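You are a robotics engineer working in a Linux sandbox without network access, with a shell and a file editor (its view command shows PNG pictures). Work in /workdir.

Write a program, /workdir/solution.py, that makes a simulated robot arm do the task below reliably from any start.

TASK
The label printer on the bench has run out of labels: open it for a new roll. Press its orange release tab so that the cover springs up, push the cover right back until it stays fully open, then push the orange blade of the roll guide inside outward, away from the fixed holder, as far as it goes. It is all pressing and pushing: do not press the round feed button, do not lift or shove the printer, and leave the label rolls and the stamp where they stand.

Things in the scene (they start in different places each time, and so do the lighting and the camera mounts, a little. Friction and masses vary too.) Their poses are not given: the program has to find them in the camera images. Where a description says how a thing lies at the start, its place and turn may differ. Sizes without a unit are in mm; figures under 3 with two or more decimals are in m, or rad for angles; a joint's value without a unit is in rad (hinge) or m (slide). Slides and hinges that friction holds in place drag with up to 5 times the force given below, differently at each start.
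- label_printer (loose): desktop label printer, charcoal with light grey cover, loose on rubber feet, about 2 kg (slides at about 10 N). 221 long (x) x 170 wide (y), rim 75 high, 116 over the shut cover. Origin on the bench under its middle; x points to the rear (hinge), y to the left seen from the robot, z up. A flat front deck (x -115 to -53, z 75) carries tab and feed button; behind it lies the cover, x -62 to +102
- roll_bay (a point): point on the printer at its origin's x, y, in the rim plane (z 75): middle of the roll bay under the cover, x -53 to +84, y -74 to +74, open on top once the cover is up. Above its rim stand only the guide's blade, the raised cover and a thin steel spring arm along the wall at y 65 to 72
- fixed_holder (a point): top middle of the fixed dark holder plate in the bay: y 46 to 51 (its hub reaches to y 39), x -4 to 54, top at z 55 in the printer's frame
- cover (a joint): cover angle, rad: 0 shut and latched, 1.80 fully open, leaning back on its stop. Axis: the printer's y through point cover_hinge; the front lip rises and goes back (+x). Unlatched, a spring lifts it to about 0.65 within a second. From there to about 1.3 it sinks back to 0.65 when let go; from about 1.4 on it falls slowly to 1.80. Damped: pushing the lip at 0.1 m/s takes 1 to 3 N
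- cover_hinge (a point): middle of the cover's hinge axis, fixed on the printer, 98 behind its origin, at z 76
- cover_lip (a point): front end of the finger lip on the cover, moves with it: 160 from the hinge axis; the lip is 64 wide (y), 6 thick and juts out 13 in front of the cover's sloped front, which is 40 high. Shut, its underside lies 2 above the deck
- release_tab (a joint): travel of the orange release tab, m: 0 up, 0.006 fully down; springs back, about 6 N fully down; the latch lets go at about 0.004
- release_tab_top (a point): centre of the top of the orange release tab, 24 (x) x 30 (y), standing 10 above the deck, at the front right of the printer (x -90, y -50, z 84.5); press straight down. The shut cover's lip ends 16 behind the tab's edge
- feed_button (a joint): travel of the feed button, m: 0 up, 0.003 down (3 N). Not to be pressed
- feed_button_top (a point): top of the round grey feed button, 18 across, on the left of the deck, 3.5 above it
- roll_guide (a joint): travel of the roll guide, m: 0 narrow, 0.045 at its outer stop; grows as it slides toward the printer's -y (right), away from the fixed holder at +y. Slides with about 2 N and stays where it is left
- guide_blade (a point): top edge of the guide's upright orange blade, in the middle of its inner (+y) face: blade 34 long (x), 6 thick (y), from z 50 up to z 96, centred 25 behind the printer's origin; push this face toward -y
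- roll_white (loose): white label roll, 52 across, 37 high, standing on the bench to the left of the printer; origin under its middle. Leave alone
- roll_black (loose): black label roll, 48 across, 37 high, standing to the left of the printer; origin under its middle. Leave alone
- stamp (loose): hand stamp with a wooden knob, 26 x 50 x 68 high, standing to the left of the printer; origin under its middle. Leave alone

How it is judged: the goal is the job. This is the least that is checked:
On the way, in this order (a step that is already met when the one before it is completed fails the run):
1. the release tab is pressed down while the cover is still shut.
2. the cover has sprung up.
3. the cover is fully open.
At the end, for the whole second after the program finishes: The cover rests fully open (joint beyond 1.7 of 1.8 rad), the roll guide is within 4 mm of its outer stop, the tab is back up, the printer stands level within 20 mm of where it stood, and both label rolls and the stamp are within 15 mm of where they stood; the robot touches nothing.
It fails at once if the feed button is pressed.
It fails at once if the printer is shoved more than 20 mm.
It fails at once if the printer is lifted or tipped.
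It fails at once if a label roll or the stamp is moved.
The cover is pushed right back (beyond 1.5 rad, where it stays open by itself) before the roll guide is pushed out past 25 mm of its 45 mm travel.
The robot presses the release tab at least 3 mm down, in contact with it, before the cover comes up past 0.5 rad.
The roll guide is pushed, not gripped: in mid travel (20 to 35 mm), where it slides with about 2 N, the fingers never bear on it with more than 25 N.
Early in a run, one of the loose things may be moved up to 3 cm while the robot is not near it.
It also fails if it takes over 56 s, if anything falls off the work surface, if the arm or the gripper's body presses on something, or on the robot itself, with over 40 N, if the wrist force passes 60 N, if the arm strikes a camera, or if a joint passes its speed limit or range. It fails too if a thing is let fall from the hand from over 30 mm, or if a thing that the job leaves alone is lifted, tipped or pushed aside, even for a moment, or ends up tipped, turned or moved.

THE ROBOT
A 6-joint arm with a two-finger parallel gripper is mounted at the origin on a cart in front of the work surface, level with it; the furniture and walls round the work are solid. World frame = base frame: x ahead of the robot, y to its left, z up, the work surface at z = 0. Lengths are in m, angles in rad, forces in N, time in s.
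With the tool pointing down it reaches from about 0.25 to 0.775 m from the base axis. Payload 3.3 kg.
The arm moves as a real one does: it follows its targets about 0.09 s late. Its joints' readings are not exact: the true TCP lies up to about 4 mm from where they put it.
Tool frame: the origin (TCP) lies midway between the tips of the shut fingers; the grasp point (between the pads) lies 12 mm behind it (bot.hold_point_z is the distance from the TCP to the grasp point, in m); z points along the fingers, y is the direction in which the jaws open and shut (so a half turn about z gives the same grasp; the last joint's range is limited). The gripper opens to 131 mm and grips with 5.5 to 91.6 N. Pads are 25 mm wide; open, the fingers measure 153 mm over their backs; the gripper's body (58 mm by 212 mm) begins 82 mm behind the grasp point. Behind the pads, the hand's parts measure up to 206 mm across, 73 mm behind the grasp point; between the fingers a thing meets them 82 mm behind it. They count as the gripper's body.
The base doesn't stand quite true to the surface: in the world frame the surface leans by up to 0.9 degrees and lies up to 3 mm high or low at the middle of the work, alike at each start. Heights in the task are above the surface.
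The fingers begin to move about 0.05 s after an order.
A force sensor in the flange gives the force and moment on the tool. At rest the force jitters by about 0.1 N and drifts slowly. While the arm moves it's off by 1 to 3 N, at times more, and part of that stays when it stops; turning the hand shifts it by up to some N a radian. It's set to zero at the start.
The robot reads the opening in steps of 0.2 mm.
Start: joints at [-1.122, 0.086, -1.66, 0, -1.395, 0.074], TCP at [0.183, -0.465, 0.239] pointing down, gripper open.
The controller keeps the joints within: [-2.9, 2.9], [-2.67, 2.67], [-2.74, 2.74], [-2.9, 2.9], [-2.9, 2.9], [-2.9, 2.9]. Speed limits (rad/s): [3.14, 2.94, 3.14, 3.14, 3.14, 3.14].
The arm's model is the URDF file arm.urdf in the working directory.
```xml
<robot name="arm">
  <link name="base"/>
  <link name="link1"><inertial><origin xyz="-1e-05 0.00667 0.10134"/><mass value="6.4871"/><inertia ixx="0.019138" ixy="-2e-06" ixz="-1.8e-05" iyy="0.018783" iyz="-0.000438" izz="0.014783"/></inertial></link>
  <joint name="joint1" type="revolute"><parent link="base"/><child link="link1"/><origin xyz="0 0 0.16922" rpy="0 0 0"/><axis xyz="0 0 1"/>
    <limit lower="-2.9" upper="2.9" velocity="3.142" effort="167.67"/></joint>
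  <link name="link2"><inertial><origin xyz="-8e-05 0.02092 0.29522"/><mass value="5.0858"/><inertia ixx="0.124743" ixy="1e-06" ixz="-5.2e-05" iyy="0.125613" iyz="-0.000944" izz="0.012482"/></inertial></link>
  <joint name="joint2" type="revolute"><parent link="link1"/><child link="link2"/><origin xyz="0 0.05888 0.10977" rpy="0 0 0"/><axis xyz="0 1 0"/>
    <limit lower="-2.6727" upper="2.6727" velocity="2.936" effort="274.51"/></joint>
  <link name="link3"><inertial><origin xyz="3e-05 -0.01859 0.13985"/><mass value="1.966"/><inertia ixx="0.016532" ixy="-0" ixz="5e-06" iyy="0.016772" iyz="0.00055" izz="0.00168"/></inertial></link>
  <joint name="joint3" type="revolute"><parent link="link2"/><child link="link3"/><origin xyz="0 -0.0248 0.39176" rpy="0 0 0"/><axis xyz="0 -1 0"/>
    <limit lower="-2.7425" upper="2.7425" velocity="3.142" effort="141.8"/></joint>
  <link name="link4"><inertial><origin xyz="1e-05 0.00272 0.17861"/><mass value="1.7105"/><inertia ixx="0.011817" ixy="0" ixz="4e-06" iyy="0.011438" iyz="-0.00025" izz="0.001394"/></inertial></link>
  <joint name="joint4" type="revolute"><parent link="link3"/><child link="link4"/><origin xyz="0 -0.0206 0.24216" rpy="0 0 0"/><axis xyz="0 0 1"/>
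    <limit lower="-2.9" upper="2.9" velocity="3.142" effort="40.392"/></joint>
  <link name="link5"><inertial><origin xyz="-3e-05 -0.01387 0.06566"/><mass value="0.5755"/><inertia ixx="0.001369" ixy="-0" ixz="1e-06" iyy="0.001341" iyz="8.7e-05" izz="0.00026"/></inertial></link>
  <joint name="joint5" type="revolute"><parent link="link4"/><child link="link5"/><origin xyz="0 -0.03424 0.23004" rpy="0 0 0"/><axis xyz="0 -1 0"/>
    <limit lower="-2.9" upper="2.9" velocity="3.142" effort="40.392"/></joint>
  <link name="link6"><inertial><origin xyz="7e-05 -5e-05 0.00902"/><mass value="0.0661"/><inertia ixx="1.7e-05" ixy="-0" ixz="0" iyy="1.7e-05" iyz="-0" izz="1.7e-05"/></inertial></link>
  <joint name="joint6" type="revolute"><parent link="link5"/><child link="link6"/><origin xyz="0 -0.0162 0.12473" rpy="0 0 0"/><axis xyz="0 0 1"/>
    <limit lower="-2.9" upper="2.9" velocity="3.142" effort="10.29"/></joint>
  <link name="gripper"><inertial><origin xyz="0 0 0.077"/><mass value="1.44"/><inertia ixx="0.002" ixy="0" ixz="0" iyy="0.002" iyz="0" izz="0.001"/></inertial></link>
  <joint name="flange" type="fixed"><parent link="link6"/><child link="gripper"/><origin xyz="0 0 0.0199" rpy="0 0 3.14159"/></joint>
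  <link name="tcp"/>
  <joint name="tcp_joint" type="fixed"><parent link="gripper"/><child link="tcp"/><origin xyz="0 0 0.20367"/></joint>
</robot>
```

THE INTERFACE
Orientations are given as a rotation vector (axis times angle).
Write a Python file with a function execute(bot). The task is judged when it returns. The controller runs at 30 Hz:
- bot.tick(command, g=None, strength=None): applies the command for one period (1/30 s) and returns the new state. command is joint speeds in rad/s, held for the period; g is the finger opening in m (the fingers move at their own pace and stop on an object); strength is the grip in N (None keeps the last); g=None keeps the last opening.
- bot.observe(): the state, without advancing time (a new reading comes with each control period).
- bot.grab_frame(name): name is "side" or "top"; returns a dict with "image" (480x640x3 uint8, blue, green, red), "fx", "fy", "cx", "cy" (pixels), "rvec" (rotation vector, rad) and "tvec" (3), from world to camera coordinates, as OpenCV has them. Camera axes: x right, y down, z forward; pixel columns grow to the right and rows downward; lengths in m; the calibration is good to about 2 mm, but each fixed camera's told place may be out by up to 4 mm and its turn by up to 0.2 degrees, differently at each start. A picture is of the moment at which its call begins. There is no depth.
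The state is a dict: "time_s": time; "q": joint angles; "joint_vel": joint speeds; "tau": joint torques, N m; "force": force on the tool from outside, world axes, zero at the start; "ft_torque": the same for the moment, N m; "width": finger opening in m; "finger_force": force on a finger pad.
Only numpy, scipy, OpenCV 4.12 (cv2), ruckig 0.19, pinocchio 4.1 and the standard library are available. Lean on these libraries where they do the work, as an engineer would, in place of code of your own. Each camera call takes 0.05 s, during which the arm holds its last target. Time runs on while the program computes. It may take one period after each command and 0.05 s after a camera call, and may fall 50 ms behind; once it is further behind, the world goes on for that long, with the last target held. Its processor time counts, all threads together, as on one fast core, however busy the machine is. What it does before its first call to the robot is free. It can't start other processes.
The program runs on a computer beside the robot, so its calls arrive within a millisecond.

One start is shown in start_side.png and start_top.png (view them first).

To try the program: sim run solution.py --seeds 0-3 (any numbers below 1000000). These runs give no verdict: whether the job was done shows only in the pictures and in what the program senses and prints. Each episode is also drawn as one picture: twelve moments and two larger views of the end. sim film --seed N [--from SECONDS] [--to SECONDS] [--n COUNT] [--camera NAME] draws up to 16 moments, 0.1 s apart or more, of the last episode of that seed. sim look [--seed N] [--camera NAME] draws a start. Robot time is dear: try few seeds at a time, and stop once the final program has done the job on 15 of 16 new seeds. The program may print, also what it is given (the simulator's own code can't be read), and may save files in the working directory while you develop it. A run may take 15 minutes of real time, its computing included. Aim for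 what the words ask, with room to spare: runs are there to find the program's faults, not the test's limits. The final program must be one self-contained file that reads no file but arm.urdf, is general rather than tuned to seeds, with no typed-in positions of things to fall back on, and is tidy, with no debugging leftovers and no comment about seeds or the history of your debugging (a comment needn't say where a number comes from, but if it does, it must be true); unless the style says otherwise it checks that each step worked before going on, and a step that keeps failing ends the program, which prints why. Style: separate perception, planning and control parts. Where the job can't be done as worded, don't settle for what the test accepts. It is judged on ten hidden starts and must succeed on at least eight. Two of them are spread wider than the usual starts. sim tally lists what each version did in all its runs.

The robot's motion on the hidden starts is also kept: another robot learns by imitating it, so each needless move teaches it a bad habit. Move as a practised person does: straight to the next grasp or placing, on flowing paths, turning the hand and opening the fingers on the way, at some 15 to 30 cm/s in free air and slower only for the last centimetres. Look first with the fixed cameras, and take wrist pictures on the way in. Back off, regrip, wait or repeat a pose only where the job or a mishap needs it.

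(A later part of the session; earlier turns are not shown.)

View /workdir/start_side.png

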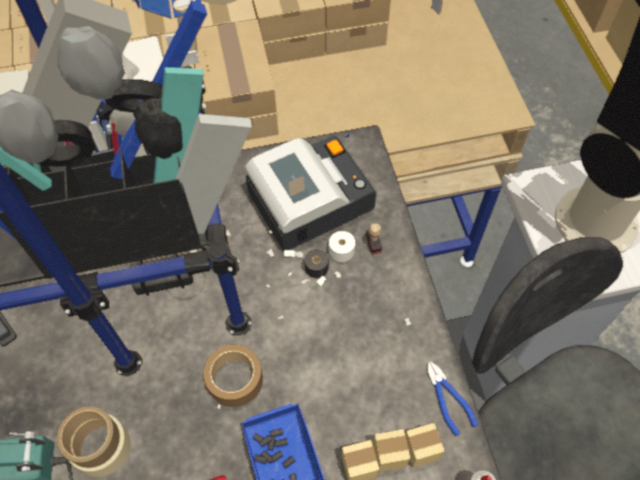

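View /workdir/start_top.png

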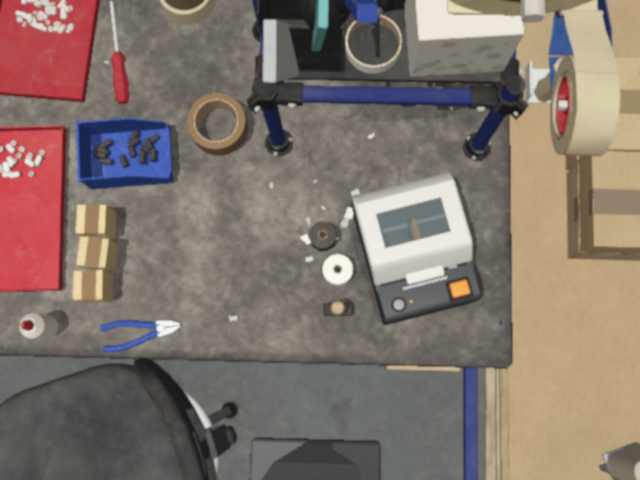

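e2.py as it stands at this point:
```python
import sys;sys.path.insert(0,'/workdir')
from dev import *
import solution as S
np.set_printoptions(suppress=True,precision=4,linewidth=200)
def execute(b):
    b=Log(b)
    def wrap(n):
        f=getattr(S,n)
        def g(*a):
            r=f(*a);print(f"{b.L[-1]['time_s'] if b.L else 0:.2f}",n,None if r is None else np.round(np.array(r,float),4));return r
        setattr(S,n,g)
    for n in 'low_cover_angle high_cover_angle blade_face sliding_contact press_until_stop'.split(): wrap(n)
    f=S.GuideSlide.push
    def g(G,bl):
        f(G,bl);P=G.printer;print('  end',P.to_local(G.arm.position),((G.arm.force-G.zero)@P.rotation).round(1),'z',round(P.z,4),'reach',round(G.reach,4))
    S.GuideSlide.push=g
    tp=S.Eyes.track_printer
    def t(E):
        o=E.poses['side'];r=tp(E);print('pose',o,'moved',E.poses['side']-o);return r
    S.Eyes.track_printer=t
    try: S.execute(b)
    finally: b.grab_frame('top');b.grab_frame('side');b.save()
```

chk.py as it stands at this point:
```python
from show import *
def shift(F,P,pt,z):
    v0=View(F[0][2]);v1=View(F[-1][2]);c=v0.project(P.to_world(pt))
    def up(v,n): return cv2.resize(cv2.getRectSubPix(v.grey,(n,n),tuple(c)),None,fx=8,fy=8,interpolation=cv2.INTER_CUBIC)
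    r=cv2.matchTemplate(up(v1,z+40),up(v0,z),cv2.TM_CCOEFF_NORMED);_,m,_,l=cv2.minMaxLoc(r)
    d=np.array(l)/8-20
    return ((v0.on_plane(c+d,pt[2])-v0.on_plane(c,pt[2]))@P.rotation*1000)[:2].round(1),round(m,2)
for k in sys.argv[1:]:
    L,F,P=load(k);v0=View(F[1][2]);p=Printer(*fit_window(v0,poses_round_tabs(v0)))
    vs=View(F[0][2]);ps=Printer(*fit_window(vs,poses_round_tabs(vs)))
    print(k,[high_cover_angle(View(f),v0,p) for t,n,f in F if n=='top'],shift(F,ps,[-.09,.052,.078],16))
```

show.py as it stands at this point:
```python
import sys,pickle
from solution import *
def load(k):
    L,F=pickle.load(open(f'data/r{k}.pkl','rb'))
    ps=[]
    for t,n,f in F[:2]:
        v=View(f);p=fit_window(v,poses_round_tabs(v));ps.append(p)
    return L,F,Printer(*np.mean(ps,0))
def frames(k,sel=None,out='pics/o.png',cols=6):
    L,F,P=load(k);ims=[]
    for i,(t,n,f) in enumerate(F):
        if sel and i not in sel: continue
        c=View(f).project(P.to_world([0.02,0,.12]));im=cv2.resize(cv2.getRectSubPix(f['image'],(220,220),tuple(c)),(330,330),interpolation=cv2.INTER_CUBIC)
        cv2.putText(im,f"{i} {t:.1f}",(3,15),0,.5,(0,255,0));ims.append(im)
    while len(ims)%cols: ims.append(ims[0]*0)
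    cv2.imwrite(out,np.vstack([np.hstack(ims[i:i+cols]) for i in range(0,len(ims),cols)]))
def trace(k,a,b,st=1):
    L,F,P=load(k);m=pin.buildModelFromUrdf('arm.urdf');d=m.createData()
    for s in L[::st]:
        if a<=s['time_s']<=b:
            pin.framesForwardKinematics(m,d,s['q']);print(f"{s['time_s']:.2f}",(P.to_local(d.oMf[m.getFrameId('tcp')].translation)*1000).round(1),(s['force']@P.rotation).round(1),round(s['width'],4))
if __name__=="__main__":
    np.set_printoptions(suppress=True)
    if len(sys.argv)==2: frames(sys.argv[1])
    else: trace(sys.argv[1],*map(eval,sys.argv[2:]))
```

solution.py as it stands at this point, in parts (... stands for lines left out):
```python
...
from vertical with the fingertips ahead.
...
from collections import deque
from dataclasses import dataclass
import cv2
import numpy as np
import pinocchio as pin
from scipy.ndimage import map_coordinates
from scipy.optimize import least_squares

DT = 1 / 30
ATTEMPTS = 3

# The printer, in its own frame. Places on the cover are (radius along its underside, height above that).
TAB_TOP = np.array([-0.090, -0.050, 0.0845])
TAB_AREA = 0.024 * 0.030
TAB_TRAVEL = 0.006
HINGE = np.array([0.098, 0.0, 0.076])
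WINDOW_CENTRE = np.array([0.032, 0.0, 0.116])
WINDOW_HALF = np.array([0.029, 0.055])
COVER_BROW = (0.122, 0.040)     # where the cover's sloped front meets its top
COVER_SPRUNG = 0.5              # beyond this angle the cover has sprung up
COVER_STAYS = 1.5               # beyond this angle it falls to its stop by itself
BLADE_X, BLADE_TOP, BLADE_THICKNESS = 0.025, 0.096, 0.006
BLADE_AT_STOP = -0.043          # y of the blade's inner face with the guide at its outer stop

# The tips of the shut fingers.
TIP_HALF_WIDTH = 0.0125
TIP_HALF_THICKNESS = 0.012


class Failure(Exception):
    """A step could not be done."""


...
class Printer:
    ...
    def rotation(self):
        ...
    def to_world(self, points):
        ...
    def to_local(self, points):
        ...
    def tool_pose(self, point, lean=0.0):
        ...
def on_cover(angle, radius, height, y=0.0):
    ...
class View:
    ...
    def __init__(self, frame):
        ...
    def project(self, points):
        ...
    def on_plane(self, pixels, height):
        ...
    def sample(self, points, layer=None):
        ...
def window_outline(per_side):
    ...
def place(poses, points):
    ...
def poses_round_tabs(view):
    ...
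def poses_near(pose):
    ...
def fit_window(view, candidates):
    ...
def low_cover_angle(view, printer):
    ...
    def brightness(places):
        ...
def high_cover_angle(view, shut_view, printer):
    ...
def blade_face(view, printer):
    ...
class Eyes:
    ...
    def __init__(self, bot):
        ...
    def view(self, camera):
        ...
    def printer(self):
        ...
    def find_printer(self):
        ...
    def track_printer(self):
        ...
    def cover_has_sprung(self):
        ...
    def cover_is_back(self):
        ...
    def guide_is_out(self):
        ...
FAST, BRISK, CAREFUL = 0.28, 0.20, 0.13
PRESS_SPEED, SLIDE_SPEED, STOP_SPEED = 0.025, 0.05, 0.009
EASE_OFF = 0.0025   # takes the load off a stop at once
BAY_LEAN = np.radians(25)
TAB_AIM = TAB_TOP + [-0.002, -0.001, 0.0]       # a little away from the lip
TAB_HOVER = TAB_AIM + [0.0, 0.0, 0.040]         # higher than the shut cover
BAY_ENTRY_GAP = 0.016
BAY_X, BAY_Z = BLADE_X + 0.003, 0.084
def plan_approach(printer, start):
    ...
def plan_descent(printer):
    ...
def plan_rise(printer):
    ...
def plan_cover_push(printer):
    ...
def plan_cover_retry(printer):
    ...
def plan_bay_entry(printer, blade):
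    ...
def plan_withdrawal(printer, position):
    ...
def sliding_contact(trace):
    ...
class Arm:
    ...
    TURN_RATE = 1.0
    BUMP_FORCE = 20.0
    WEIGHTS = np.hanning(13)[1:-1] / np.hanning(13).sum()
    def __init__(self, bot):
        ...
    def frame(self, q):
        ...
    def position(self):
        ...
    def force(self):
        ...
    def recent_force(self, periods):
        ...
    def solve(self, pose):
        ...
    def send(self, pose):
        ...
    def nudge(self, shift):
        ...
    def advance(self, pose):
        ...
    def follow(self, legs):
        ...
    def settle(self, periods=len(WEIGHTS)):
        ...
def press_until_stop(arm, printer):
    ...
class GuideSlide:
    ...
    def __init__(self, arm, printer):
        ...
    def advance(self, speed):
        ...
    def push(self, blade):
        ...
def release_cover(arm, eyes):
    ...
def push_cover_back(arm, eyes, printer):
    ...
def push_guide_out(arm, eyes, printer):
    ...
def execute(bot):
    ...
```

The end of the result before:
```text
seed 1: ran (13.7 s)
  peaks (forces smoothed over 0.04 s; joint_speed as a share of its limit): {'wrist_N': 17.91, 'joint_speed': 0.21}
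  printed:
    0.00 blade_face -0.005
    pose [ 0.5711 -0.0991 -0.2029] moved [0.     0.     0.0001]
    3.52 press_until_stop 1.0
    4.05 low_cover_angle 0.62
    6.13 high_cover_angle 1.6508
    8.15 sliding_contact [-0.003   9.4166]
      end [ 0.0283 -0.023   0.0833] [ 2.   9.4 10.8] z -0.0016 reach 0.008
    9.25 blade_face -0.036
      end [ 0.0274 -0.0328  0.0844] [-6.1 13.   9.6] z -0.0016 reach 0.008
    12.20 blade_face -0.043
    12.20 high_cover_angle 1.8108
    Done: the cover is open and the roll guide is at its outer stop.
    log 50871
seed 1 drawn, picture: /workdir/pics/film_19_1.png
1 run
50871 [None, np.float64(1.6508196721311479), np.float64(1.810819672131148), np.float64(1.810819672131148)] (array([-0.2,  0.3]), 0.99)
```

```bash
cd /workdir; sim run e2.py --seeds 100-105 | tee out.txt | grep -v drawn; python3 chk.py $(awk '$1=="log"{print $2}' out.txt) | sed 's/\[None.*\] (/(/'; sed -n '/def low_cover/,$p' solution.py
```

```text
seed 100: ran (13.73 s)
  peaks (forces smoothed over 0.04 s; joint_speed as a share of its limit): {'wrist_N': 16.65, 'joint_speed': 0.21}
  printed:
    0.00 blade_face -0.066
    pose [0.572  0.0255 0.0073] moved [-0.      0.      0.0003]
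    3.85 press_until_stop 1.0
    4.38 low_cover_angle 0.63
    6.47 high_cover_angle 1.6508
      end [ 0.0271 -0.0414  0.0855] [-0.1  0.2  0.9] z -0.0022 reach 0.012
    8.72 blade_face -0.0095
    10.47 sliding_contact [-0.0051  3.1989]
      end [ 0.0281 -0.0283  0.0825] [-4.3  7.1  5.3] z -0.0022 reach 0.0146
    12.23 blade_face -0.043
    12.23 high_cover_angle 1.8108
    Done: the cover is open and the roll guide is at its outer stop.
    log 35763
seed 101: ran (11.55 s)
  peaks (forces smoothed over 0.04 s; joint_speed as a share of its limit): {'wrist_N': 14.23, 'joint_speed': 0.21}
  printed:
    0.00 blade_face -0.003
    pose [ 0.6171 -0.0523  0.5462] moved [ 0.      0.     -0.0002]
    3.68 press_until_stop 1.0
    4.22 low_cover_angle 0.63
    6.30 high_cover_angle 1.6408
    8.35 sliding_contact [-0.0091  6.5347]
      end [ 0.0292 -0.0297  0.0841] [-0.4  8.6 10.1] z -0.0006 reach 0.0121
    10.05 blade_face -0.0435
    10.05 high_cover_angle 1.8008
    Done: the cover is open and the roll guide is at its outer stop.
    log 22251
seed 102: ran (11.65 s)
  peaks (forces smoothed over 0.04 s; joint_speed as a share of its limit): {'wrist_N': 16.64, 'joint_speed': 0.2}
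  printed:
    0.00 blade_face -0.0075
    pose [0.5607 0.0161 0.5913] moved [-0.      0.     -0.0003]
    3.92 press_until_stop 1.0
    4.45 low_cover_angle 0.63
    6.53 high_cover_angle 1.6508
    8.48 sliding_contact [-0.0047  7.1592]
      end [ 0.0293 -0.029   0.0845] [-1.9 10.2 12.5] z -0.0016 reach 0.0122
    10.15 blade_face -0.043
    10.15 high_cover_angle 1.8108
    Done: the cover is open and the roll guide is at its outer stop.
    log 78194
seed 103: ran (11.78 s)
  peaks (forces smoothed over 0.04 s; joint_speed as a share of its limit): {'wrist_N': 15.42, 'joint_speed': 0.22}
  printed:
    0.00 blade_face 0.001
    pose [ 0.53   -0.0349 -0.2963] moved [-0.     -0.      0.0006]
    3.75 press_until_stop 1.0
    4.28 low_cover_angle 0.63
    6.37 high_cover_angle 1.6208
    8.52 sliding_contact [-0.0057  4.1206]
      end [ 0.0296 -0.0366  0.0832] [-2.1  7.6  6.3] z -0.0023 reach 0.0047
    10.28 blade_face -0.043
    10.28 high_cover_angle 1.7908
    Done: the cover is open and the roll guide is at its outer stop.
    log 44597
seed 104: ran (11.58 s)
  peaks (forces smoothed over 0.04 s; joint_speed as a share of its limit): {'wrist_N': 17.83, 'joint_speed': 0.2}
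  printed:
    0.00 blade_face -0.003
    pose [ 0.5356 -0.0229  0.4233] moved [ 0.      0.     -0.0002]
    3.58 press_until_stop 1.0
    4.12 low_cover_angle 0.63
    6.20 high_cover_angle 1.6108
    8.25 sliding_contact [-0.0057  8.3731]
      end [ 0.0292 -0.0335  0.084 ] [-1.9 11.  13.6] z -0.0016 reach 0.0087
    10.08 blade_face -0.0435
    10.08 high_cover_angle 1.8008
    Done: the cover is open and the roll guide is at its outer stop.
    log 77294
seed 105: ran (13.7 s)
  peaks (forces smoothed over 0.04 s; joint_speed as a share of its limit): {'wrist_N': 15.06, 'joint_speed': 0.21}
  printed:
    0.00 blade_face -0.066
    pose [ 0.602  -0.0663  0.0414] moved [ 0.     -0.      0.0001]
    3.62 press_until_stop 1.0
    4.15 low_cover_angle 0.63
    6.23 high_cover_angle 1.6608
      end [ 0.0256 -0.0412  0.084 ] [ 0.  -0.2  0.4] z -0.0012 reach 0.012
    8.48 blade_face -0.0065
    10.27 sliding_contact [-0.0045  3.6887]
      end [ 0.0284 -0.0323  0.0828] [0.7 6.7 6.2] z -0.0012 reach 0.011
    12.20 blade_face -0.043
    12.20 high_cover_angle 1.8008
    Done: the cover is open and the roll guide is at its outer stop.
    log 30476
6 run
35763 (array([0.7, 0.6]), 0.91)
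22251 (array([0.6, 0.6]), 0.94)
78194 (array([0., 0.]), 0.98)
44597 (array([-0.2,  0.8]), 0.91)
77294 (array([0.2, 0.2]), 1.0)
30476 (array([-0.1, -0.3]), 0.93)
def low_cover_angle(view, printer):
    """The angle of a shut or sprung cover, from the outline of its window; None if that is not seen."""
    angles = np.arange(0.0, 0.95, 0.02)
    points, normals = window_outline(7)

    def brightness(places):
        swung = on_cover(angles[:, None], HINGE[0] - places[:, 0], places[:, 2] - HINGE[2], places[:, 1])
        return view.sample(printer.to_world(swung))

    score = np.minimum(brightness(points + 0.004 * normals) - brightness(points - 0.004 * normals), 80).mean(axis=1)
    return angles[score > 0.9 * score.max()].mean() if score.max() > 25 else None


def high_cover_angle(view, shut_view, printer):
    """The angle of a raised cover seen from above, from the far edge of the bench it newly hides."""
    angles = np.arange(1.2, 1.95, 0.01)
    brow = on_cover(angles[:, None], *COVER_BROW, np.linspace(-0.07, 0.07, 21))
    change, margin = view.grey - shut_view.grey, 0.006
    near, far = (view.sample(printer.to_world(brow + [x, 0, 0]), change) for x in (-margin, margin))
    edge = np.median(np.minimum(near, near - far), axis=1) > 20
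    return angles[edge].max() - margin / COVER_BROW[0] if edge.any() else None


def blade_face(view, printer):
    """y of the blade's inner face, from its far top edge as seen from the printer's left; None if not seen."""
    ys = np.arange(-0.072, 0.020, 0.0005)
    grid = np.stack(np.broadcast_arrays(BLADE_X + np.linspace(-0.009, 0.009, 7), ys[:, None], BLADE_TOP), -1)
    orange = view.image[..., 2].astype(np.float32) - view.image[..., 0]
    profile = np.median(view.sample(printer.to_world(grid), orange), axis=1)
    low, high = np.percentile(profile, [20, 95])
    if high - low < 20:
        return None
    return ys[np.argmax(profile > (low + high) / 2)] + BLADE_THICKNESS


class Eyes:
    """Keeps the printer's pose as each camera sees it, so that a camera's own mounting error cancels
    when it measures the cover or the guide. The arm works to the mean of the poses."""

    def __init__(self, bot):
        self.bot = bot
        self.poses = {}
        self.shut_views = {}
        self.blade = None

    def view(self, camera):
        return View(self.bot.grab_frame(camera))

    def printer(self):
        return Printer(*np.mean(list(self.poses.values()), axis=0))

    def find_printer(self):
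        for _ in range(ATTEMPTS):
            for camera in ("side", "top"):
                view = self.shut_views[camera] = self.view(camera)
                self.poses[camera] = fit_window(view, poses_round_tabs(view))
            for camera, other in (("side", "top"), ("top", "side")):
                if self.poses[camera] is None and self.poses[other] is not None:
                    self.poses[camera] = fit_window(self.shut_views[camera], poses_near(self.poses[other]))
            side, top = self.poses["side"], self.poses["top"]
            if side is not None and top is not None and np.all(np.abs(side - top) < [0.022, 0.022, 0.05]):
                self.blade = blade_face(self.shut_views["side"], Printer(*side))
                if self.blade is not None:
                    return self.printer()
        raise Failure("the cameras do not both show the shut printer and its guide")

    def track_printer(self):
        """The shut printer's present pose, from the side camera, which the arm does not block."""
        for _ in range(ATTEMPTS):
            pose = fit_window(self.view("side"), poses_near(self.poses["side"]))
            if pose is not None:
                shift = pose - self.poses["side"]
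                self.poses = {camera: old + shift for camera, old in self.poses.items()}
                return self.printer()
        raise Failure("the printer is no longer in sight")

    def cover_has_sprung(self):
        angle = low_cover_angle(self.view("side"), Printer(*self.poses["side"]))
        return angle is not None and angle > COVER_SPRUNG

    def cover_is_back(self):
        angle = high_cover_angle(self.view("top"), self.shut_views["top"], Printer(*self.poses["top"]))
        return angle is not None and angle > COVER_STAYS

    def guide_is_out(self):
        self.blade = blade_face(self.view("side"), Printer(*self.poses["side"]))
        if self.blade is None:
            raise Failure("the guide's blade is no longer in sight")
        return self.blade < BLADE_AT_STOP + 0.0025


# ---------------------------------------------------------------- planning
# A plan is a list of legs, each (tool pose to go to, speed). The arm rounds the corners.

FAST, BRISK, CAREFUL = 0.28, 0.20, 0.13
PRESS_SPEED, SLIDE_SPEED, STOP_SPEED = 0.025, 0.05, 0.009
EASE_OFF = 0.0025   # takes the load off a stop at once
BAY_LEAN = np.radians(25)
TAB_AIM = TAB_TOP + [-0.002, -0.001, 0.0]       # a little away from the lip
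TAB_HOVER = TAB_AIM + [0.0, 0.0, 0.040]         # higher than the shut cover
BAY_ENTRY_GAP = 0.016
BAY_X, BAY_Z = BLADE_X + 0.003, 0.084


def plan_approach(printer, start):
    hover = printer.tool_pose(TAB_HOVER)
    near = hover + (start - hover) * 0.05 / np.linalg.norm((start - hover)[:3])
    return [(near + [0, 0, 0.012, 0, 0], FAST), (hover, 0.16)]


def plan_descent(printer):
    """Down to just above the tab, arriving at the pressing speed."""
    return [(printer.tool_pose(TAB_AIM + [0, 0, 0.014]), CAREFUL),
            (printer.tool_pose(TAB_AIM + [0, 0, 0.005]), PRESS_SPEED)]


def plan_rise(printer):
    """Off the tab, staying in front of the cover whether it has sprung or not."""
    return [(printer.tool_pose(TAB_AIM + [0, 0, 0.018]), 0.08),
            (printer.tool_pose([-0.076, -0.034, 0.116], np.radians(8)), CAREFUL)]


def plan_cover_push(printer):
    """In under the lip and along its arc, ending short of the cover's stop. The hand leans back more and
    more, which keeps it clear of the cover and of what stands behind the printer."""
    legs = []
    for angle, lean in zip(np.linspace(0.52, 1.66, 20), np.radians(np.linspace(24, 40, 20))):
        leading_edge = TIP_HALF_WIDTH * np.array([np.cos(lean), 0.0, np.sin(lean)])
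        legs.append((printer.tool_pose(on_cover(angle, 0.150, 0.0) - leading_edge, lean), CAREFUL))
    return legs


def plan_cover_retry(printer):
    """Back to the front of the printer, outside the sweep of a sinking cover."""
    return [(printer.tool_pose(on_cover(angle, 0.195, 0.0), BAY_LEAN), BRISK)
            for angle in np.linspace(1.4, 0.35, 8)]


def plan_bay_entry(printer, blade):
    """Down beside the blade's inner face, turning toward it at the sliding speed."""
    y = blade + TIP_HALF_THICKNESS + BAY_ENTRY_GAP
    return [(printer.tool_pose([BAY_X + 0.008, y + 0.006, BLADE_TOP + 0.020], BAY_LEAN), BRISK),
            (printer.tool_pose([BAY_X, y + 0.006, BAY_Z + 0.004], BAY_LEAN), CAREFUL),
            (printer.tool_pose([BAY_X, y - 0.010, BAY_Z], BAY_LEAN), SLIDE_SPEED)]


def plan_withdrawal(printer, position):
    """Off the blade, then up and toward the robot until the side camera can see it."""
    x, y, z = printer.to_local(position)
    return [(printer.tool_pose([x, y + 0.006, z + 0.002], BAY_LEAN), 0.08),
            (printer.tool_pose([-0.025, y + 0.012, 0.150], BAY_LEAN), BRISK)]


def sliding_contact(trace):
    """From (travel, force) samples of a push: the travel at which the force steps up, and the size of the step."""
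    travel, force = np.array(trace).T
    before = np.arange(1, len(force))
    sums = np.cumsum(force - force.mean())[:-1]
    split = before[np.argmin(sums / np.sqrt(before * (len(force) - before)))]
    return (travel[split - 1] + travel[split]) / 2, np.median(force[split:]) - np.median(force[:split])


# ---------------------------------------------------------------- control

class Arm:
    """Cartesian control. A reference runs along straight legs and the target is its moving average,
    so legs, and plans given one after another, flow into each other."""

    TURN_RATE = 1.0
    BUMP_FORCE = 20.0
    WEIGHTS = np.hanning(13)[1:-1] / np.hanning(13).sum()

    def __init__(self, bot):
        self.bot = bot
        self.model = pin.buildModelFromUrdf("arm.urdf")
        self.data = self.model.createData()
        self.tcp = self.model.getFrameId("tcp")
        self.state = bot.observe()
        self.forces = deque([self.force], maxlen=20)
        self.q_target = np.array(self.state["q"], float)
        frame = self.frame(self.q_target)
        self.target = np.r_[frame.translation, np.arctan2(frame.rotation[1, 0], frame.rotation[0, 0]), 0.0]
        self.reference = deque([self.target] * len(self.WEIGHTS), maxlen=len(self.WEIGHTS))

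    def frame(self, q):
        pin.framesForwardKinematics(self.model, self.data, q)
        return self.data.oMf[self.tcp].copy()

    @property
    def position(self):
        return self.frame(np.asarray(self.state["q"], float)).translation

    @property
    def force(self):
        return np.asarray(self.state["force"], float)

    def recent_force(self, periods):
        """The sensor's zero wanders as the hand moves and turns, so forces are taken relative to this."""
        return np.median(list(self.forces)[-periods:], axis=0)

    def solve(self, pose):
        rotation = pin.rpy.rpyToMatrix(np.pi, -pose[4], pose[3])
        q = self.q_target.copy()
        for _ in range(10):
            frame = self.frame(q)
            error = np.r_[pose[:3] - frame.translation, pin.log3(rotation @ frame.rotation.T)]
            if np.linalg.norm(error) < 1e-6 and np.all(np.abs(q) < self.model.upperPositionLimit - 0.03):
                return q
            jacobian = pin.computeFrameJacobian(self.model, self.data, q, self.tcp, pin.LOCAL_WORLD_ALIGNED)
            q += np.linalg.lstsq(jacobian, error, rcond=1e-3)[0]
        raise Failure("the path leaves the arm's reach")

    def send(self, pose):
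        speeds = (self.solve(pose) - self.q_target) / DT
        speeds /= max(1.0, np.max(np.abs(speeds) / (0.8 * self.model.velocityLimit)))
        self.state = self.bot.tick(speeds, g=0.0, strength=40.0)
        self.q_target += speeds * DT
        self.target = pose
        self.forces.append(self.force)

    def nudge(self, shift):
        """Moves the target for one period without smoothing, for moves steered by force."""
        self.send(self.target + np.r_[shift, 0.0, 0.0])
        self.reference.extend([self.target] * len(self.WEIGHTS))

    def advance(self, pose):
        self.reference.append(pose)
        self.send(self.WEIGHTS @ np.array(self.reference))
        if np.linalg.norm(self.force - self.recent_force(20)) > self.BUMP_FORCE:
            self.nudge(self.position - self.target[:3])
            raise Failure("the hand ran into something")

    def follow(self, legs):
        """Returns as the reference reaches the last pose, with the arm still under way."""
        poses = np.array([self.reference[-1]] + [pose for pose, _ in legs])
        moves = np.diff(poses, axis=0)
        durations = np.maximum(np.linalg.norm(moves[:, :3], axis=1) / [speed for _, speed in legs],
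                               np.linalg.norm(moves[:, 3:], axis=1) / self.TURN_RATE)
        times = np.r_[0.0, np.cumsum(durations)]
        for time in np.linspace(0.0, times[-1], max(1, round(times[-1] / DT)) + 1)[1:]:
            self.advance(np.array([np.interp(time, times, column) for column in poses.T]))

    def settle(self, periods=len(WEIGHTS)):
        for _ in range(periods):
            self.advance(self.reference[-1])


def press_until_stop(arm, printer):
    """Presses straight down, ever slower as the tab's spring builds up. True once the tab's stop is felt."""
    zero = arm.recent_force(3)[2]
    while printer.to_local(arm.target[:3])[2] > TAB_TOP[2] - TAB_TRAVEL - 0.012:
        force = arm.force[2] - zero
        if force > 8.5:
            return True
        arm.nudge([0.0, 0.0, -np.interp(force, [1.0, 3.5], [PRESS_SPEED, STOP_SPEED]) * DT])
    return False


class GuideSlide:
    """Pushes the blade outward to its stop, and keeps what it felt for any further push.

    Travel is the TCP's distance along the printer's -y. The stop is expected one stroke on from the first
    touch and felt as a rise over the sliding force. A stiff guide drags nearly as hard as the printer's
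    feet hold, so with one the push is not carried on much beyond the expected place."""

    def __init__(self, arm, printer):
        self.arm, self.printer = arm, printer
        self.reach = TIP_HALF_THICKNESS     # from the TCP to the blade's face when they touch
        self.drag = 2.0
        self.zero = None

    def advance(self, speed):
        """One period of pushing; returns travel and pushing force. The finger sinks as it goes, so that
        its friction on the blade holds the printer down on its feet."""
        _, push, load = (self.arm.force - self.zero) @ self.printer.rotation
        sink = 0.06 * speed + (0.010 if push > 3.0 and load < 0.5 * push else 0.0)
        if self.printer.to_local(self.arm.target[:3])[2] < BAY_Z - 0.009:
            sink = 0.0
        self.arm.nudge(self.printer.rotation @ [0.0, -speed, -sink] * DT)
        return -self.printer.to_local(self.arm.position)[1], (self.arm.force - self.zero) @ self.printer.rotation[:, 1]

    def push(self, blade):
        self.zero = self.arm.recent_force(4)
        trace = [self.advance(SLIDE_SPEED)]
        while trace[-1][0] < -BLADE_AT_STOP - self.reach - 0.018 and trace[-1][1] < 16.0:
            trace.append(self.advance(SLIDE_SPEED))

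        level = self.drag + 1.0
        if blade - BLADE_AT_STOP > 0.028 and len(trace) > 8:
            touch, self.drag = sliding_contact(trace)
            level = np.median([force for _, force in trace[-5:]])
            if self.drag > 1.5 and abs(touch + blade + TIP_HALF_THICKNESS) < 0.012:
                self.reach = -touch - blade

        stop = -BLADE_AT_STOP - self.reach
        travel, force = trace[-1]
        while force < level + 2.5 and travel < stop + (0.002 if self.drag > 5.0 else 0.010):
            travel, force = self.advance(np.interp(stop - travel, [0.007, 0.016], [STOP_SPEED, SLIDE_SPEED]))


# ---------------------------------------------------------------- the job

def release_cover(arm, eyes):
    """Presses the tab. Returns the printer's pose, with its height as felt at the tab's stop."""
    printer = eyes.find_printer()
    arm.follow(plan_approach(printer, arm.target))
    for _ in range(ATTEMPTS):
        printer = eyes.track_printer()
        hover = printer.tool_pose(TAB_HOVER)
        if np.linalg.norm((hover - arm.reference[-1])[:3]) > 0.003:
            arm.follow([(hover, CAREFUL)])
        arm.follow(plan_descent(printer))
        if press_until_stop(arm, printer):
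            printer.z = arm.position[2] - (TAB_TOP[2] - TAB_TRAVEL)
        arm.nudge([0.0, 0.0, EASE_OFF])
        arm.follow(plan_rise(printer))
        for _ in range(8):
            if eyes.cover_has_sprung():
                return printer
            arm.settle(3)
        arm.follow([(hover, CAREFUL)])
    raise Failure("the cover does not spring up when the tab is pressed")


def push_cover_back(arm, eyes, printer):
    for _ in range(ATTEMPTS):
        arm.follow(plan_cover_push(printer))
        arm.settle(9)
        for _ in range(4):
            if eyes.cover_is_back():
                return
            arm.settle(3)
        arm.follow(plan_cover_retry(printer))
    raise Failure("the cover does not stay open")


def push_guide_out(arm, eyes, printer):
    slide = GuideSlide(arm, printer)
    for _ in range(ATTEMPTS):
        arm.follow(plan_bay_entry(printer, eyes.blade))
        slide.push(eyes.blade)
        arm.nudge(printer.rotation[:, 1] * EASE_OFF)
        arm.follow(plan_withdrawal(printer, arm.target[:3]))
        arm.settle()
        if eyes.guide_is_out():
            return
    raise Failure("the guide does not reach its outer stop")


def execute(bot):
    arm, eyes = Arm(bot), Eyes(bot)
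    try:
        printer = release_cover(arm, eyes)
        push_cover_back(arm, eyes, printer)
        push_guide_out(arm, eyes, printer)
        if not eyes.cover_is_back():
            raise Failure("the cover is no longer open")
        print("Done: the cover is open and the roll guide is at its outer stop.")
    except Failure as reason:
        print(f"Stopped: {reason}.")
```

```bash
cd /workdir; python3 - <<'E'
s=open('solution.py').read()
def rep(a,b):
    global s
    assert s.count(a)==1,a
    s=s.replace(a,b)
a=s.index('def blade_face');b=s.index('class Eyes')
s=s[:a]+'''def blade_face(view, printer, outermost):
    """y of the blade's inner face, from its far top edge as seen from the printer's left; None if that edge
    is not seen inside y = outermost. Orange is red over green, which a cover in warm light is not."""
    ys = np.arange(outermost, 0.020, 0.0005)
    grid = np.stack(np.broadcast_arrays(BLADE_X + np.linspace(-0.009, 0.009, 7), ys[:, None], BLADE_TOP), -1)
    orange = view.image[..., 2].astype(np.float32) - view.image[..., 1]
    profile = np.median(view.sample(printer.to_world(grid), orange), axis=1)
    peak = np.argmax(profile)
    low, high = np.percentile(profile[:peak + 1], 10), profile[peak]
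    if high - low < 15:
        return None
    return ys[:peak][profile[:peak] < (low + high) / 2].max() + BLADE_THICKNESS


'''+s[b:]
rep('Printer(*side))','Printer(*side), outermost=-0.038)')
rep('blade_face(self.view("side"), Printer(*self.poses["side"]))','blade_face(self.view("side"), Printer(*self.poses["side"]), outermost=-0.072)')
rep("TIP_HALF_THICKNESS = 0.012","TIP_HALF_THICKNESS = 0.010")
rep("BAY_ENTRY_GAP = 0.016","BAY_ENTRY_GAP = 0.018")
rep('''        self.zero = self.arm.recent_force(4)
        trace = [self.advance(SLIDE_SPEED)]
        while trace[-1][0] < -BLADE_AT_STOP - self.reach - 0.018 and trace[-1][1] < 16.0:
            trace.append(self.advance(SLIDE_SPEED))

        level = self.drag + 1.0
        if blade - BLADE_AT_STOP > 0.028 and len(trace) > 8:
''','''        stroke = blade - BLADE_AT_STOP
        long_stroke = stroke > 0.022        # long enough to feel the drag before the stop comes near
        free_run = max(stroke - 0.018, 0.013) if long_stroke else 0.0
        self.zero = self.arm.recent_force(4)
        trace = [self.advance(SLIDE_SPEED)]
        while trace[-1][0] < free_run - blade - self.reach and trace[-1][1] < 16.0:
            trace.append(self.advance(SLIDE_SPEED))

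        level = self.drag + 1.0
        if long_stroke and len(trace) > 8:
''')
rep("if long_stroke else 0.0","if long_stroke else -0.008")
rep('''        return -self.printer.to_local(self.arm.position)[1], (self.arm.force - self.zero) @ self.printer.rotation[:, 1]
''','''        return -self.printer.to_local(self.arm.position)[1], self.felt()[1]
''')
rep("(self.arm.force - self.zero) @ self.printer.rotation\n        sink","self.felt()\n        sink")
rep('''    def advance(self, speed):
''','''    def felt(self):
        return (self.arm.force - self.zero) @ self.printer.rotation

    def advance(self, speed):
''')
rep("# The printer, in its own frame. Places on the cover are (radius along its underside, height above that).","# The printer, in its own frame; the window, the brow and the guide's stop are measured from pictures.\n# Places on the cover are (radius along its underside, height above that).")
open('solution.py','w').write(s)
E
sed -i 's/def g(\*a):/def g(*a,**k):/; s/r=f(\*a);/r=f(*a,**k);/' e2.py
cat > t2.py <<'E'
from show import *
import glob
def con(v,p,o):
    ys=np.arange(o,.02,.0005);g=np.stack(np.broadcast_arrays(BLADE_X+np.linspace(-.009,.009,7),ys[:,None],BLADE_TOP),-1)
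    pr=np.median(v.sample(p.to_world(g),v.image[...,2].astype('f')-v.image[...,1]),1);return pr.min().round(),pr.max().round()
for fn in sorted(glob.glob('data/*.pkl')):
    d=pickle.load(open(fn,'rb'))
    S=[d['side']] if isinstance(d,dict) else [f for t,n,f in d[1] if n=='side']
    v=View(S[0]);p=Printer(*fit_window(v,poses_round_tabs(v)));w=View(S[-1])
    print(fn,round(blade_face(v,p,-.038),4),con(v,p,-.038),len(S)>1 and (round(blade_face(w,p,-.072),4),con(w,p,-.072)))
E
python3 t2.py | sed 's/np.float[0-9]*//g'
```

```text
data/r15657.pkl 0.0025 ((-14.0), (26.0)) ((-0.044), ((-2.0), (93.0)))
data/r22251.pkl -0.0035 ((-13.0), (22.0)) ((-0.0445), ((-2.0), (90.0)))
data/r29952.pkl 0.003 ((-13.0), (24.0)) ((-0.0445), ((-2.0), (95.0)))
data/r30476.pkl -0.006 ((-12.0), (20.0)) ((-0.0445), ((-1.0), (85.0)))
data/r35763.pkl -0.009 ((-12.0), (21.0)) ((-0.044), ((-0.0), (84.0)))
data/r39523.pkl -0.0055 ((-8.0), (21.0)) ((-0.044), ((1.0), (79.0)))
data/r44597.pkl 0.0005 ((-16.0), (21.0)) ((-0.044), ((-3.0), (80.0)))
data/r50871.pkl -0.006 ((-11.0), (30.0)) ((-0.0445), ((-1.0), (97.0)))
data/r60830.pkl -0.0045 ((-14.0), (29.0)) ((-0.0525), ((-2.0), (83.0)))
data/r77294.pkl -0.004 ((-13.0), (26.0)) ((-0.0445), ((-2.0), (94.0)))
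data/r78194.pkl -0.008 ((-6.0), (19.0)) ((-0.0435), ((3.0), (88.0)))
data/r82129.pkl -0.0015 ((-14.0), (27.0)) ((-0.0435), ((-2.0), (94.0)))
data/s0.pkl -0.0015 ((-13.0), (28.0)) False
data/s1.pkl 0.003 ((-12.0), (24.0)) False
data/s2.pkl -0.006 ((-11.0), (30.0)) False
data/s3.pkl 0.0025 ((-14.0), (26.0)) False
data/s4.pkl -0.0045 ((-14.0), (30.0)) False
data/s5.pkl -0.0055 ((-8.0), (21.0)) False
data/s6.pkl -0.0035 ((-10.0), (28.0)) False
data/s7.pkl 0.001 ((-8.0), (15.0)) False
```

```bash
cd /workdir; sed -i 's/if high - low < 15:/if high - low < 10:/; s/BLADE_AT_STOP + 0.0025/BLADE_AT_STOP + 0.0015/' solution.py; sim run solution.py --seeds 200-207
```

```text
seed 200: ran (11.48 s)
  peaks (forces smoothed over 0.04 s; joint_speed as a share of its limit): {'wrist_N': 14.9, 'joint_speed': 0.21}
  printed:
    Done: the cover is open and the roll guide is at its outer stop.
seed 201: ran (11.58 s)
  peaks (forces smoothed over 0.04 s; joint_speed as a share of its limit): {'wrist_N': 16.96, 'joint_speed': 0.21}
  printed:
    Done: the cover is open and the roll guide is at its outer stop.
seed 202: ran (11.28 s)
  peaks (forces smoothed over 0.04 s; joint_speed as a share of its limit): {'wrist_N': 15.21, 'joint_speed': 0.2}
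  printed:
    Done: the cover is open and the roll guide is at its outer stop.
seed 203: ran (11.35 s)
  peaks (forces smoothed over 0.04 s; joint_speed as a share of its limit): {'wrist_N': 15.32, 'joint_speed': 0.21}
  printed:
    Done: the cover is open and the roll guide is at its outer stop.
seed 204: ran (11.48 s)
  peaks (forces smoothed over 0.04 s; joint_speed as a share of its limit): {'wrist_N': 14.14, 'joint_speed': 0.21}
  printed:
    Done: the cover is open and the roll guide is at its outer stop.
seed 205: ran (11.68 s)
  peaks (forces smoothed over 0.04 s; joint_speed as a share of its limit): {'wrist_N': 16.01, 'joint_speed': 0.2}
  printed:
    Done: the cover is open and the roll guide is at its outer stop.
seed 206: ran (11.55 s)
  peaks (forces smoothed over 0.04 s; joint_speed as a share of its limit): {'wrist_N': 15.49, 'joint_speed': 0.21}
  printed:
    Done: the cover is open and the roll guide is at its outer stop.
seed 207: ran (11.65 s)
  peaks (forces smoothed over 0.04 s; joint_speed as a share of its limit): {'wrist_N': 16.4, 'joint_speed': 0.21}
  printed:
    Done: the cover is open and the roll guide is at its outer stop.
seed 200 drawn, picture: /workdir/pics/film_33_200.png
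seed 201 drawn, picture: /workdir/pics/film_33_201.png
seed 202 drawn, picture: /workdir/pics/film_33_202.png
seed 203 drawn, picture: /workdir/pics/film_33_203.png
seed 204 drawn, picture: /workdir/pics/film_33_204.png
seed 205 drawn, picture: /workdir/pics/film_33_205.png
seed 206 drawn, picture: /workdir/pics/film_33_206.png
seed 207 drawn, picture: /workdir/pics/film_33_207.png
8 run
```

```bash
cd /workdir; sim run solution.py --seeds 208-215 | grep -v drawn; python3 - <<'E'
import cv2,glob,numpy as np
for o,r in(('a',range(200,208)),('b',range(208,216))):
    T=[]
    for s in r:
        im=cv2.imread(glob.glob(f'pics/film_*_{s}.png')[0])
        a=cv2.resize(im[0:225,0:300][55:205,85:215],(260,300),interpolation=cv2.INTER_CUBIC)
        b=im[675:,600:][110:410,170:430];c=im[675:,:600][60:360,170:470]
        t=np.hstack([a,b,c]);cv2.putText(t,str(s),(3,18),0,.6,(0,255,0),2);T.append(t)
    cv2.imwrite(f'pics/{o}.png',np.vstack([np.hstack(T[i:i+2]) for i in range(0,8,2)]))
E
```

View /workdir/pics/a.png

View /workdir/pics/b.png

```text
seed 208: ran (11.72 s)
  peaks (forces smoothed over 0.04 s; joint_speed as a share of its limit): {'wrist_N': 14.98, 'joint_speed': 0.2}
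  printed:
    Done: the cover is open and the roll guide is at its outer stop.
seed 209: ran (11.58 s)
  peaks (forces smoothed over 0.04 s; joint_speed as a share of its limit): {'wrist_N': 15.2, 'joint_speed': 0.2}
  printed:
    Done: the cover is open and the roll guide is at its outer stop.
seed 210: ran (11.48 s)
  peaks (forces smoothed over 0.04 s; joint_speed as a share of its limit): {'wrist_N': 17.13, 'joint_speed': 0.2}
  printed:
    Done: the cover is open and the roll guide is at its outer stop.
seed 211: ran (11.55 s)
  peaks (forces smoothed over 0.04 s; joint_speed as a share of its limit): {'wrist_N': 15.46, 'joint_speed': 0.21}
  printed:
    Done: the cover is open and the roll guide is at its outer stop.
seed 212: ran (11.52 s)
  peaks (forces smoothed over 0.04 s; joint_speed as a share of its limit): {'wrist_N': 16.87, 'joint_speed': 0.2}
  printed:
    Done: the cover is open and the roll guide is at its outer stop.
seed 213: ran (11.55 s)
  peaks (forces smoothed over 0.04 s; joint_speed as a share of its limit): {'wrist_N': 15.52, 'joint_speed': 0.2}
  printed:
    Done: the cover is open and the roll guide is at its outer stop.
seed 214: ran (11.68 s)
  peaks (forces smoothed over 0.04 s; joint_speed as a share of its limit): {'wrist_N': 16.41, 'joint_speed': 0.21}
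  printed:
    Done: the cover is open and the roll guide is at its outer stop.
seed 215: ran (11.48 s)
  peaks (forces smoothed over 0.04 s; joint_speed as a share of its limit): {'wrist_N': 16.23, 'joint_speed': 0.21}
  printed:
    Done: the cover is open and the roll guide is at its outer stop.
8 run
```

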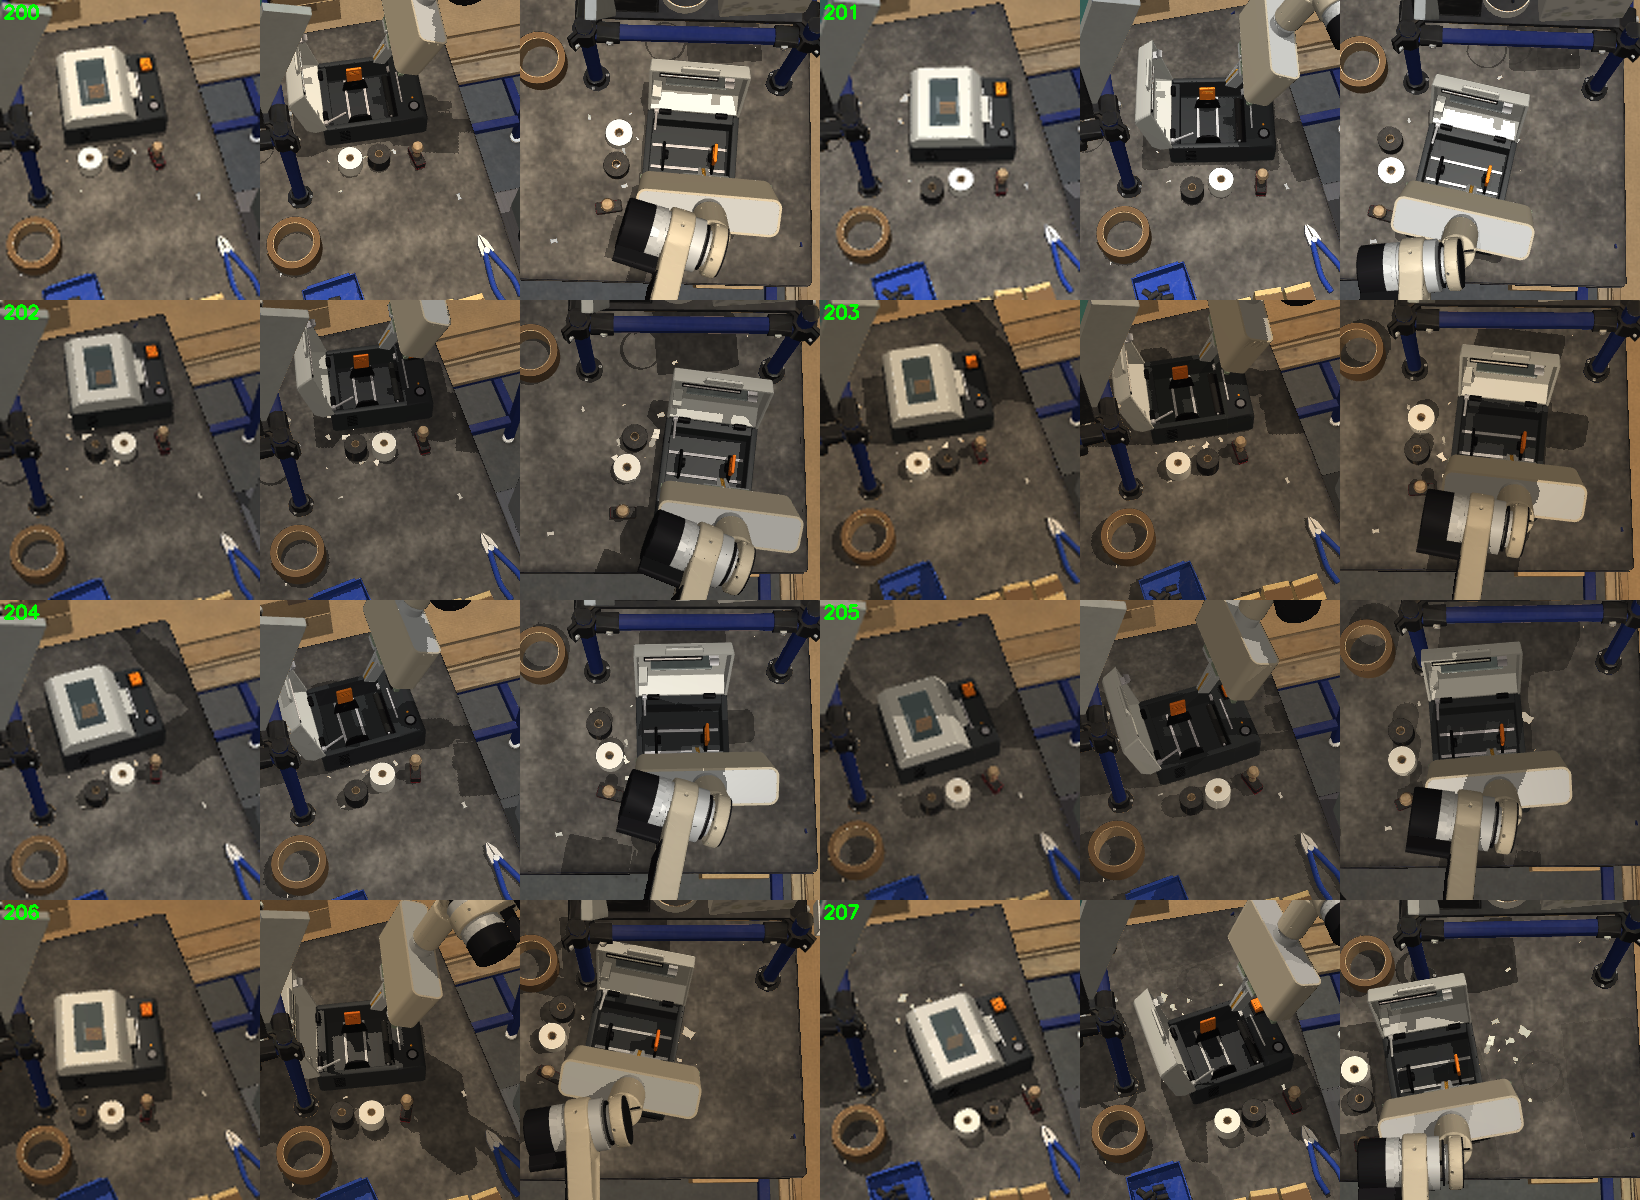

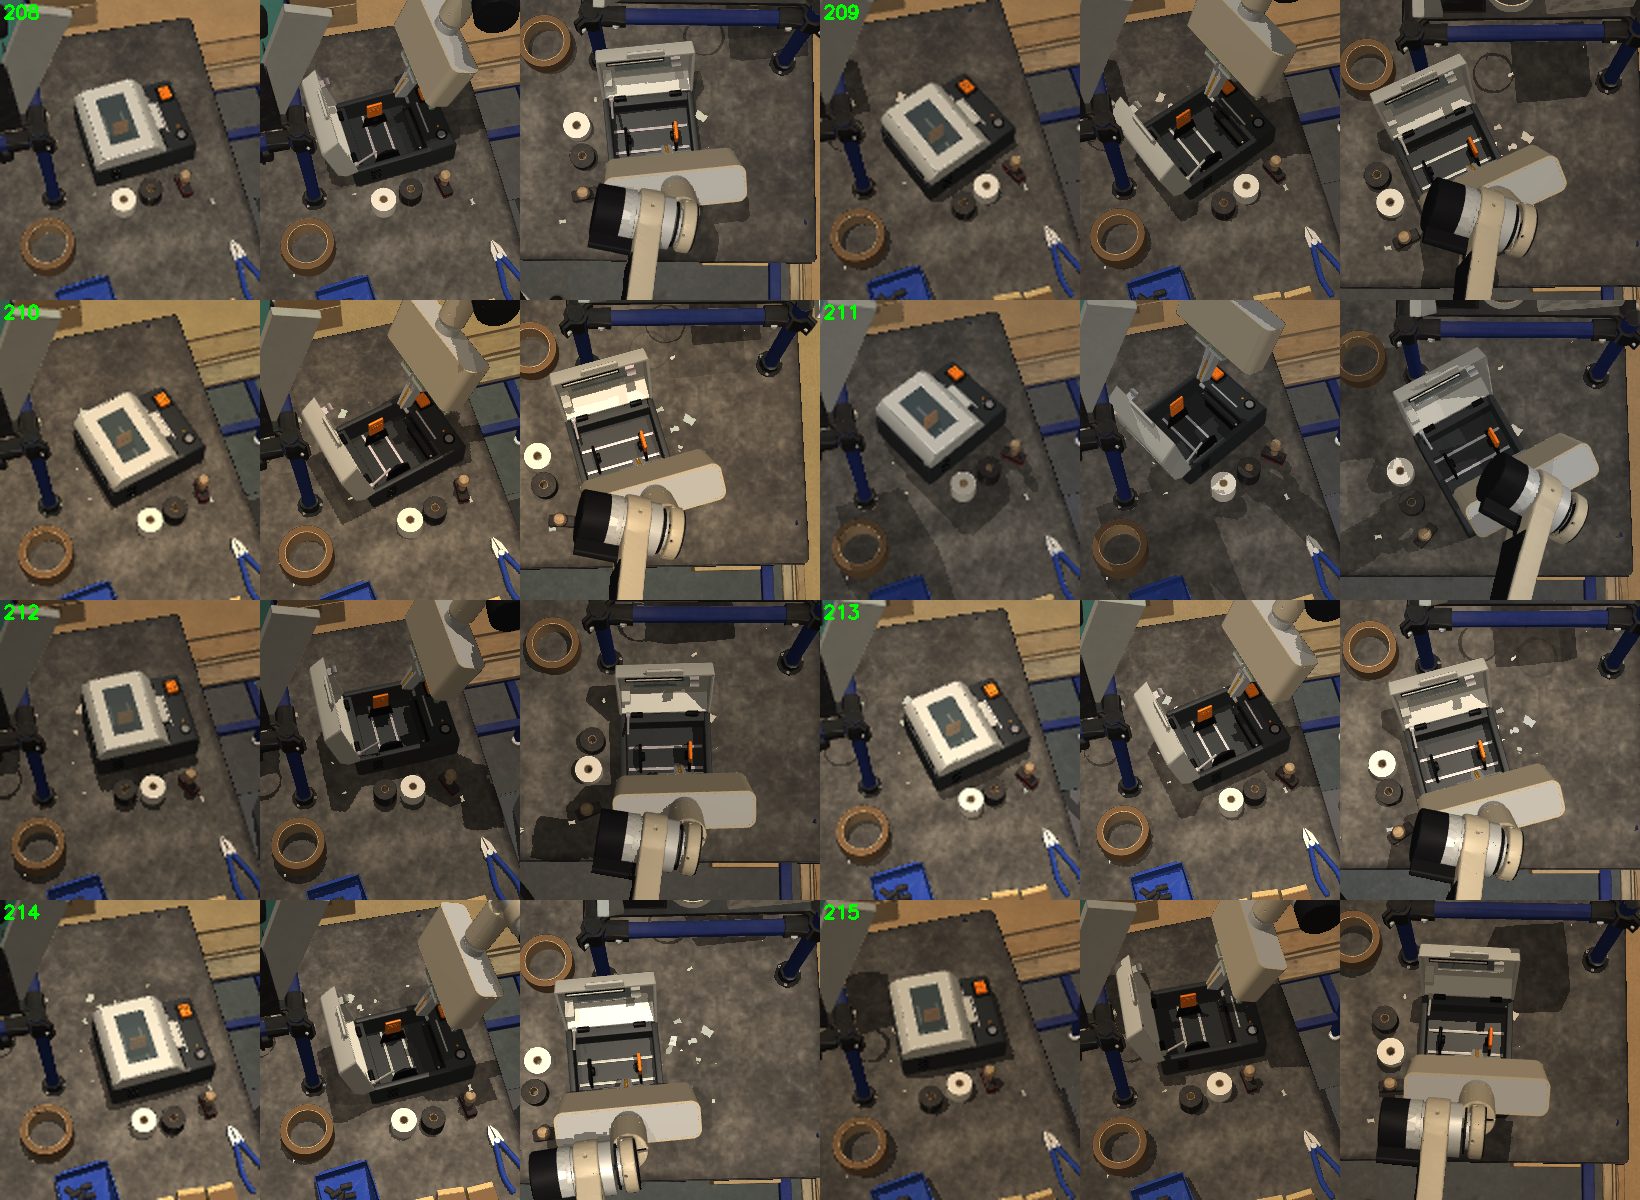

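```bash
cd /workdir; mkdir -p dev; mv chk.py dev.py e?.py grab.py m.py show.py t?.py v*.py out.txt data dev/; rm -rf __pycache__; ls; grep -n -i -E "seed|debug|open\(|print\(" solution.py; sim tally | tail -25
```

```text
arm.urdf
dev
pics
solution.py
start_side.png
start_top.png
528:        print("Done: the cover is open and the roll guide is at its outer stop.")
530:        print(f"Stopped: {reason}.")
version 1, grab.py: 8 runs, on seeds 0-7; peak wrist force 0 N, highest fall 0 mm, largest shift of a thing to be left alone 0 mm
version 2, e1.py: 1 runs, on seeds 0; peak wrist force 20 N, highest fall 0 mm, largest shift of a thing to be left alone 0 mm
version 3, e2.py: 4 runs, on seeds 1-4; peak wrist force 18 N, highest fall 0 mm, largest shift of a thing to be left alone 0 mm
version 4, e2.py: 4 runs, on seeds 1-4; peak wrist force 18 N, highest fall 0 mm, largest shift of a thing to be left alone 0 mm
version 5, e3.py: 1 runs, on seeds 6; peak wrist force 15 N, highest fall 0 mm, largest shift of a thing to be left alone 9 mm
version 6, e3.py: 1 runs, on seeds 1; peak wrist force 18 N, highest fall 0 mm, largest shift of a thing to be left alone 0 mm
version 7, e2.py: 6 runs, on seeds 100-105; peak wrist force 18 N, highest fall 0 mm, largest shift of a thing to be left alone 0 mm
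version 8, solution.py as it stands: 16 runs, on seeds 200-215; peak wrist force 17 N, highest fall 0 mm, largest shift of a thing to be left alone 0 mm
```

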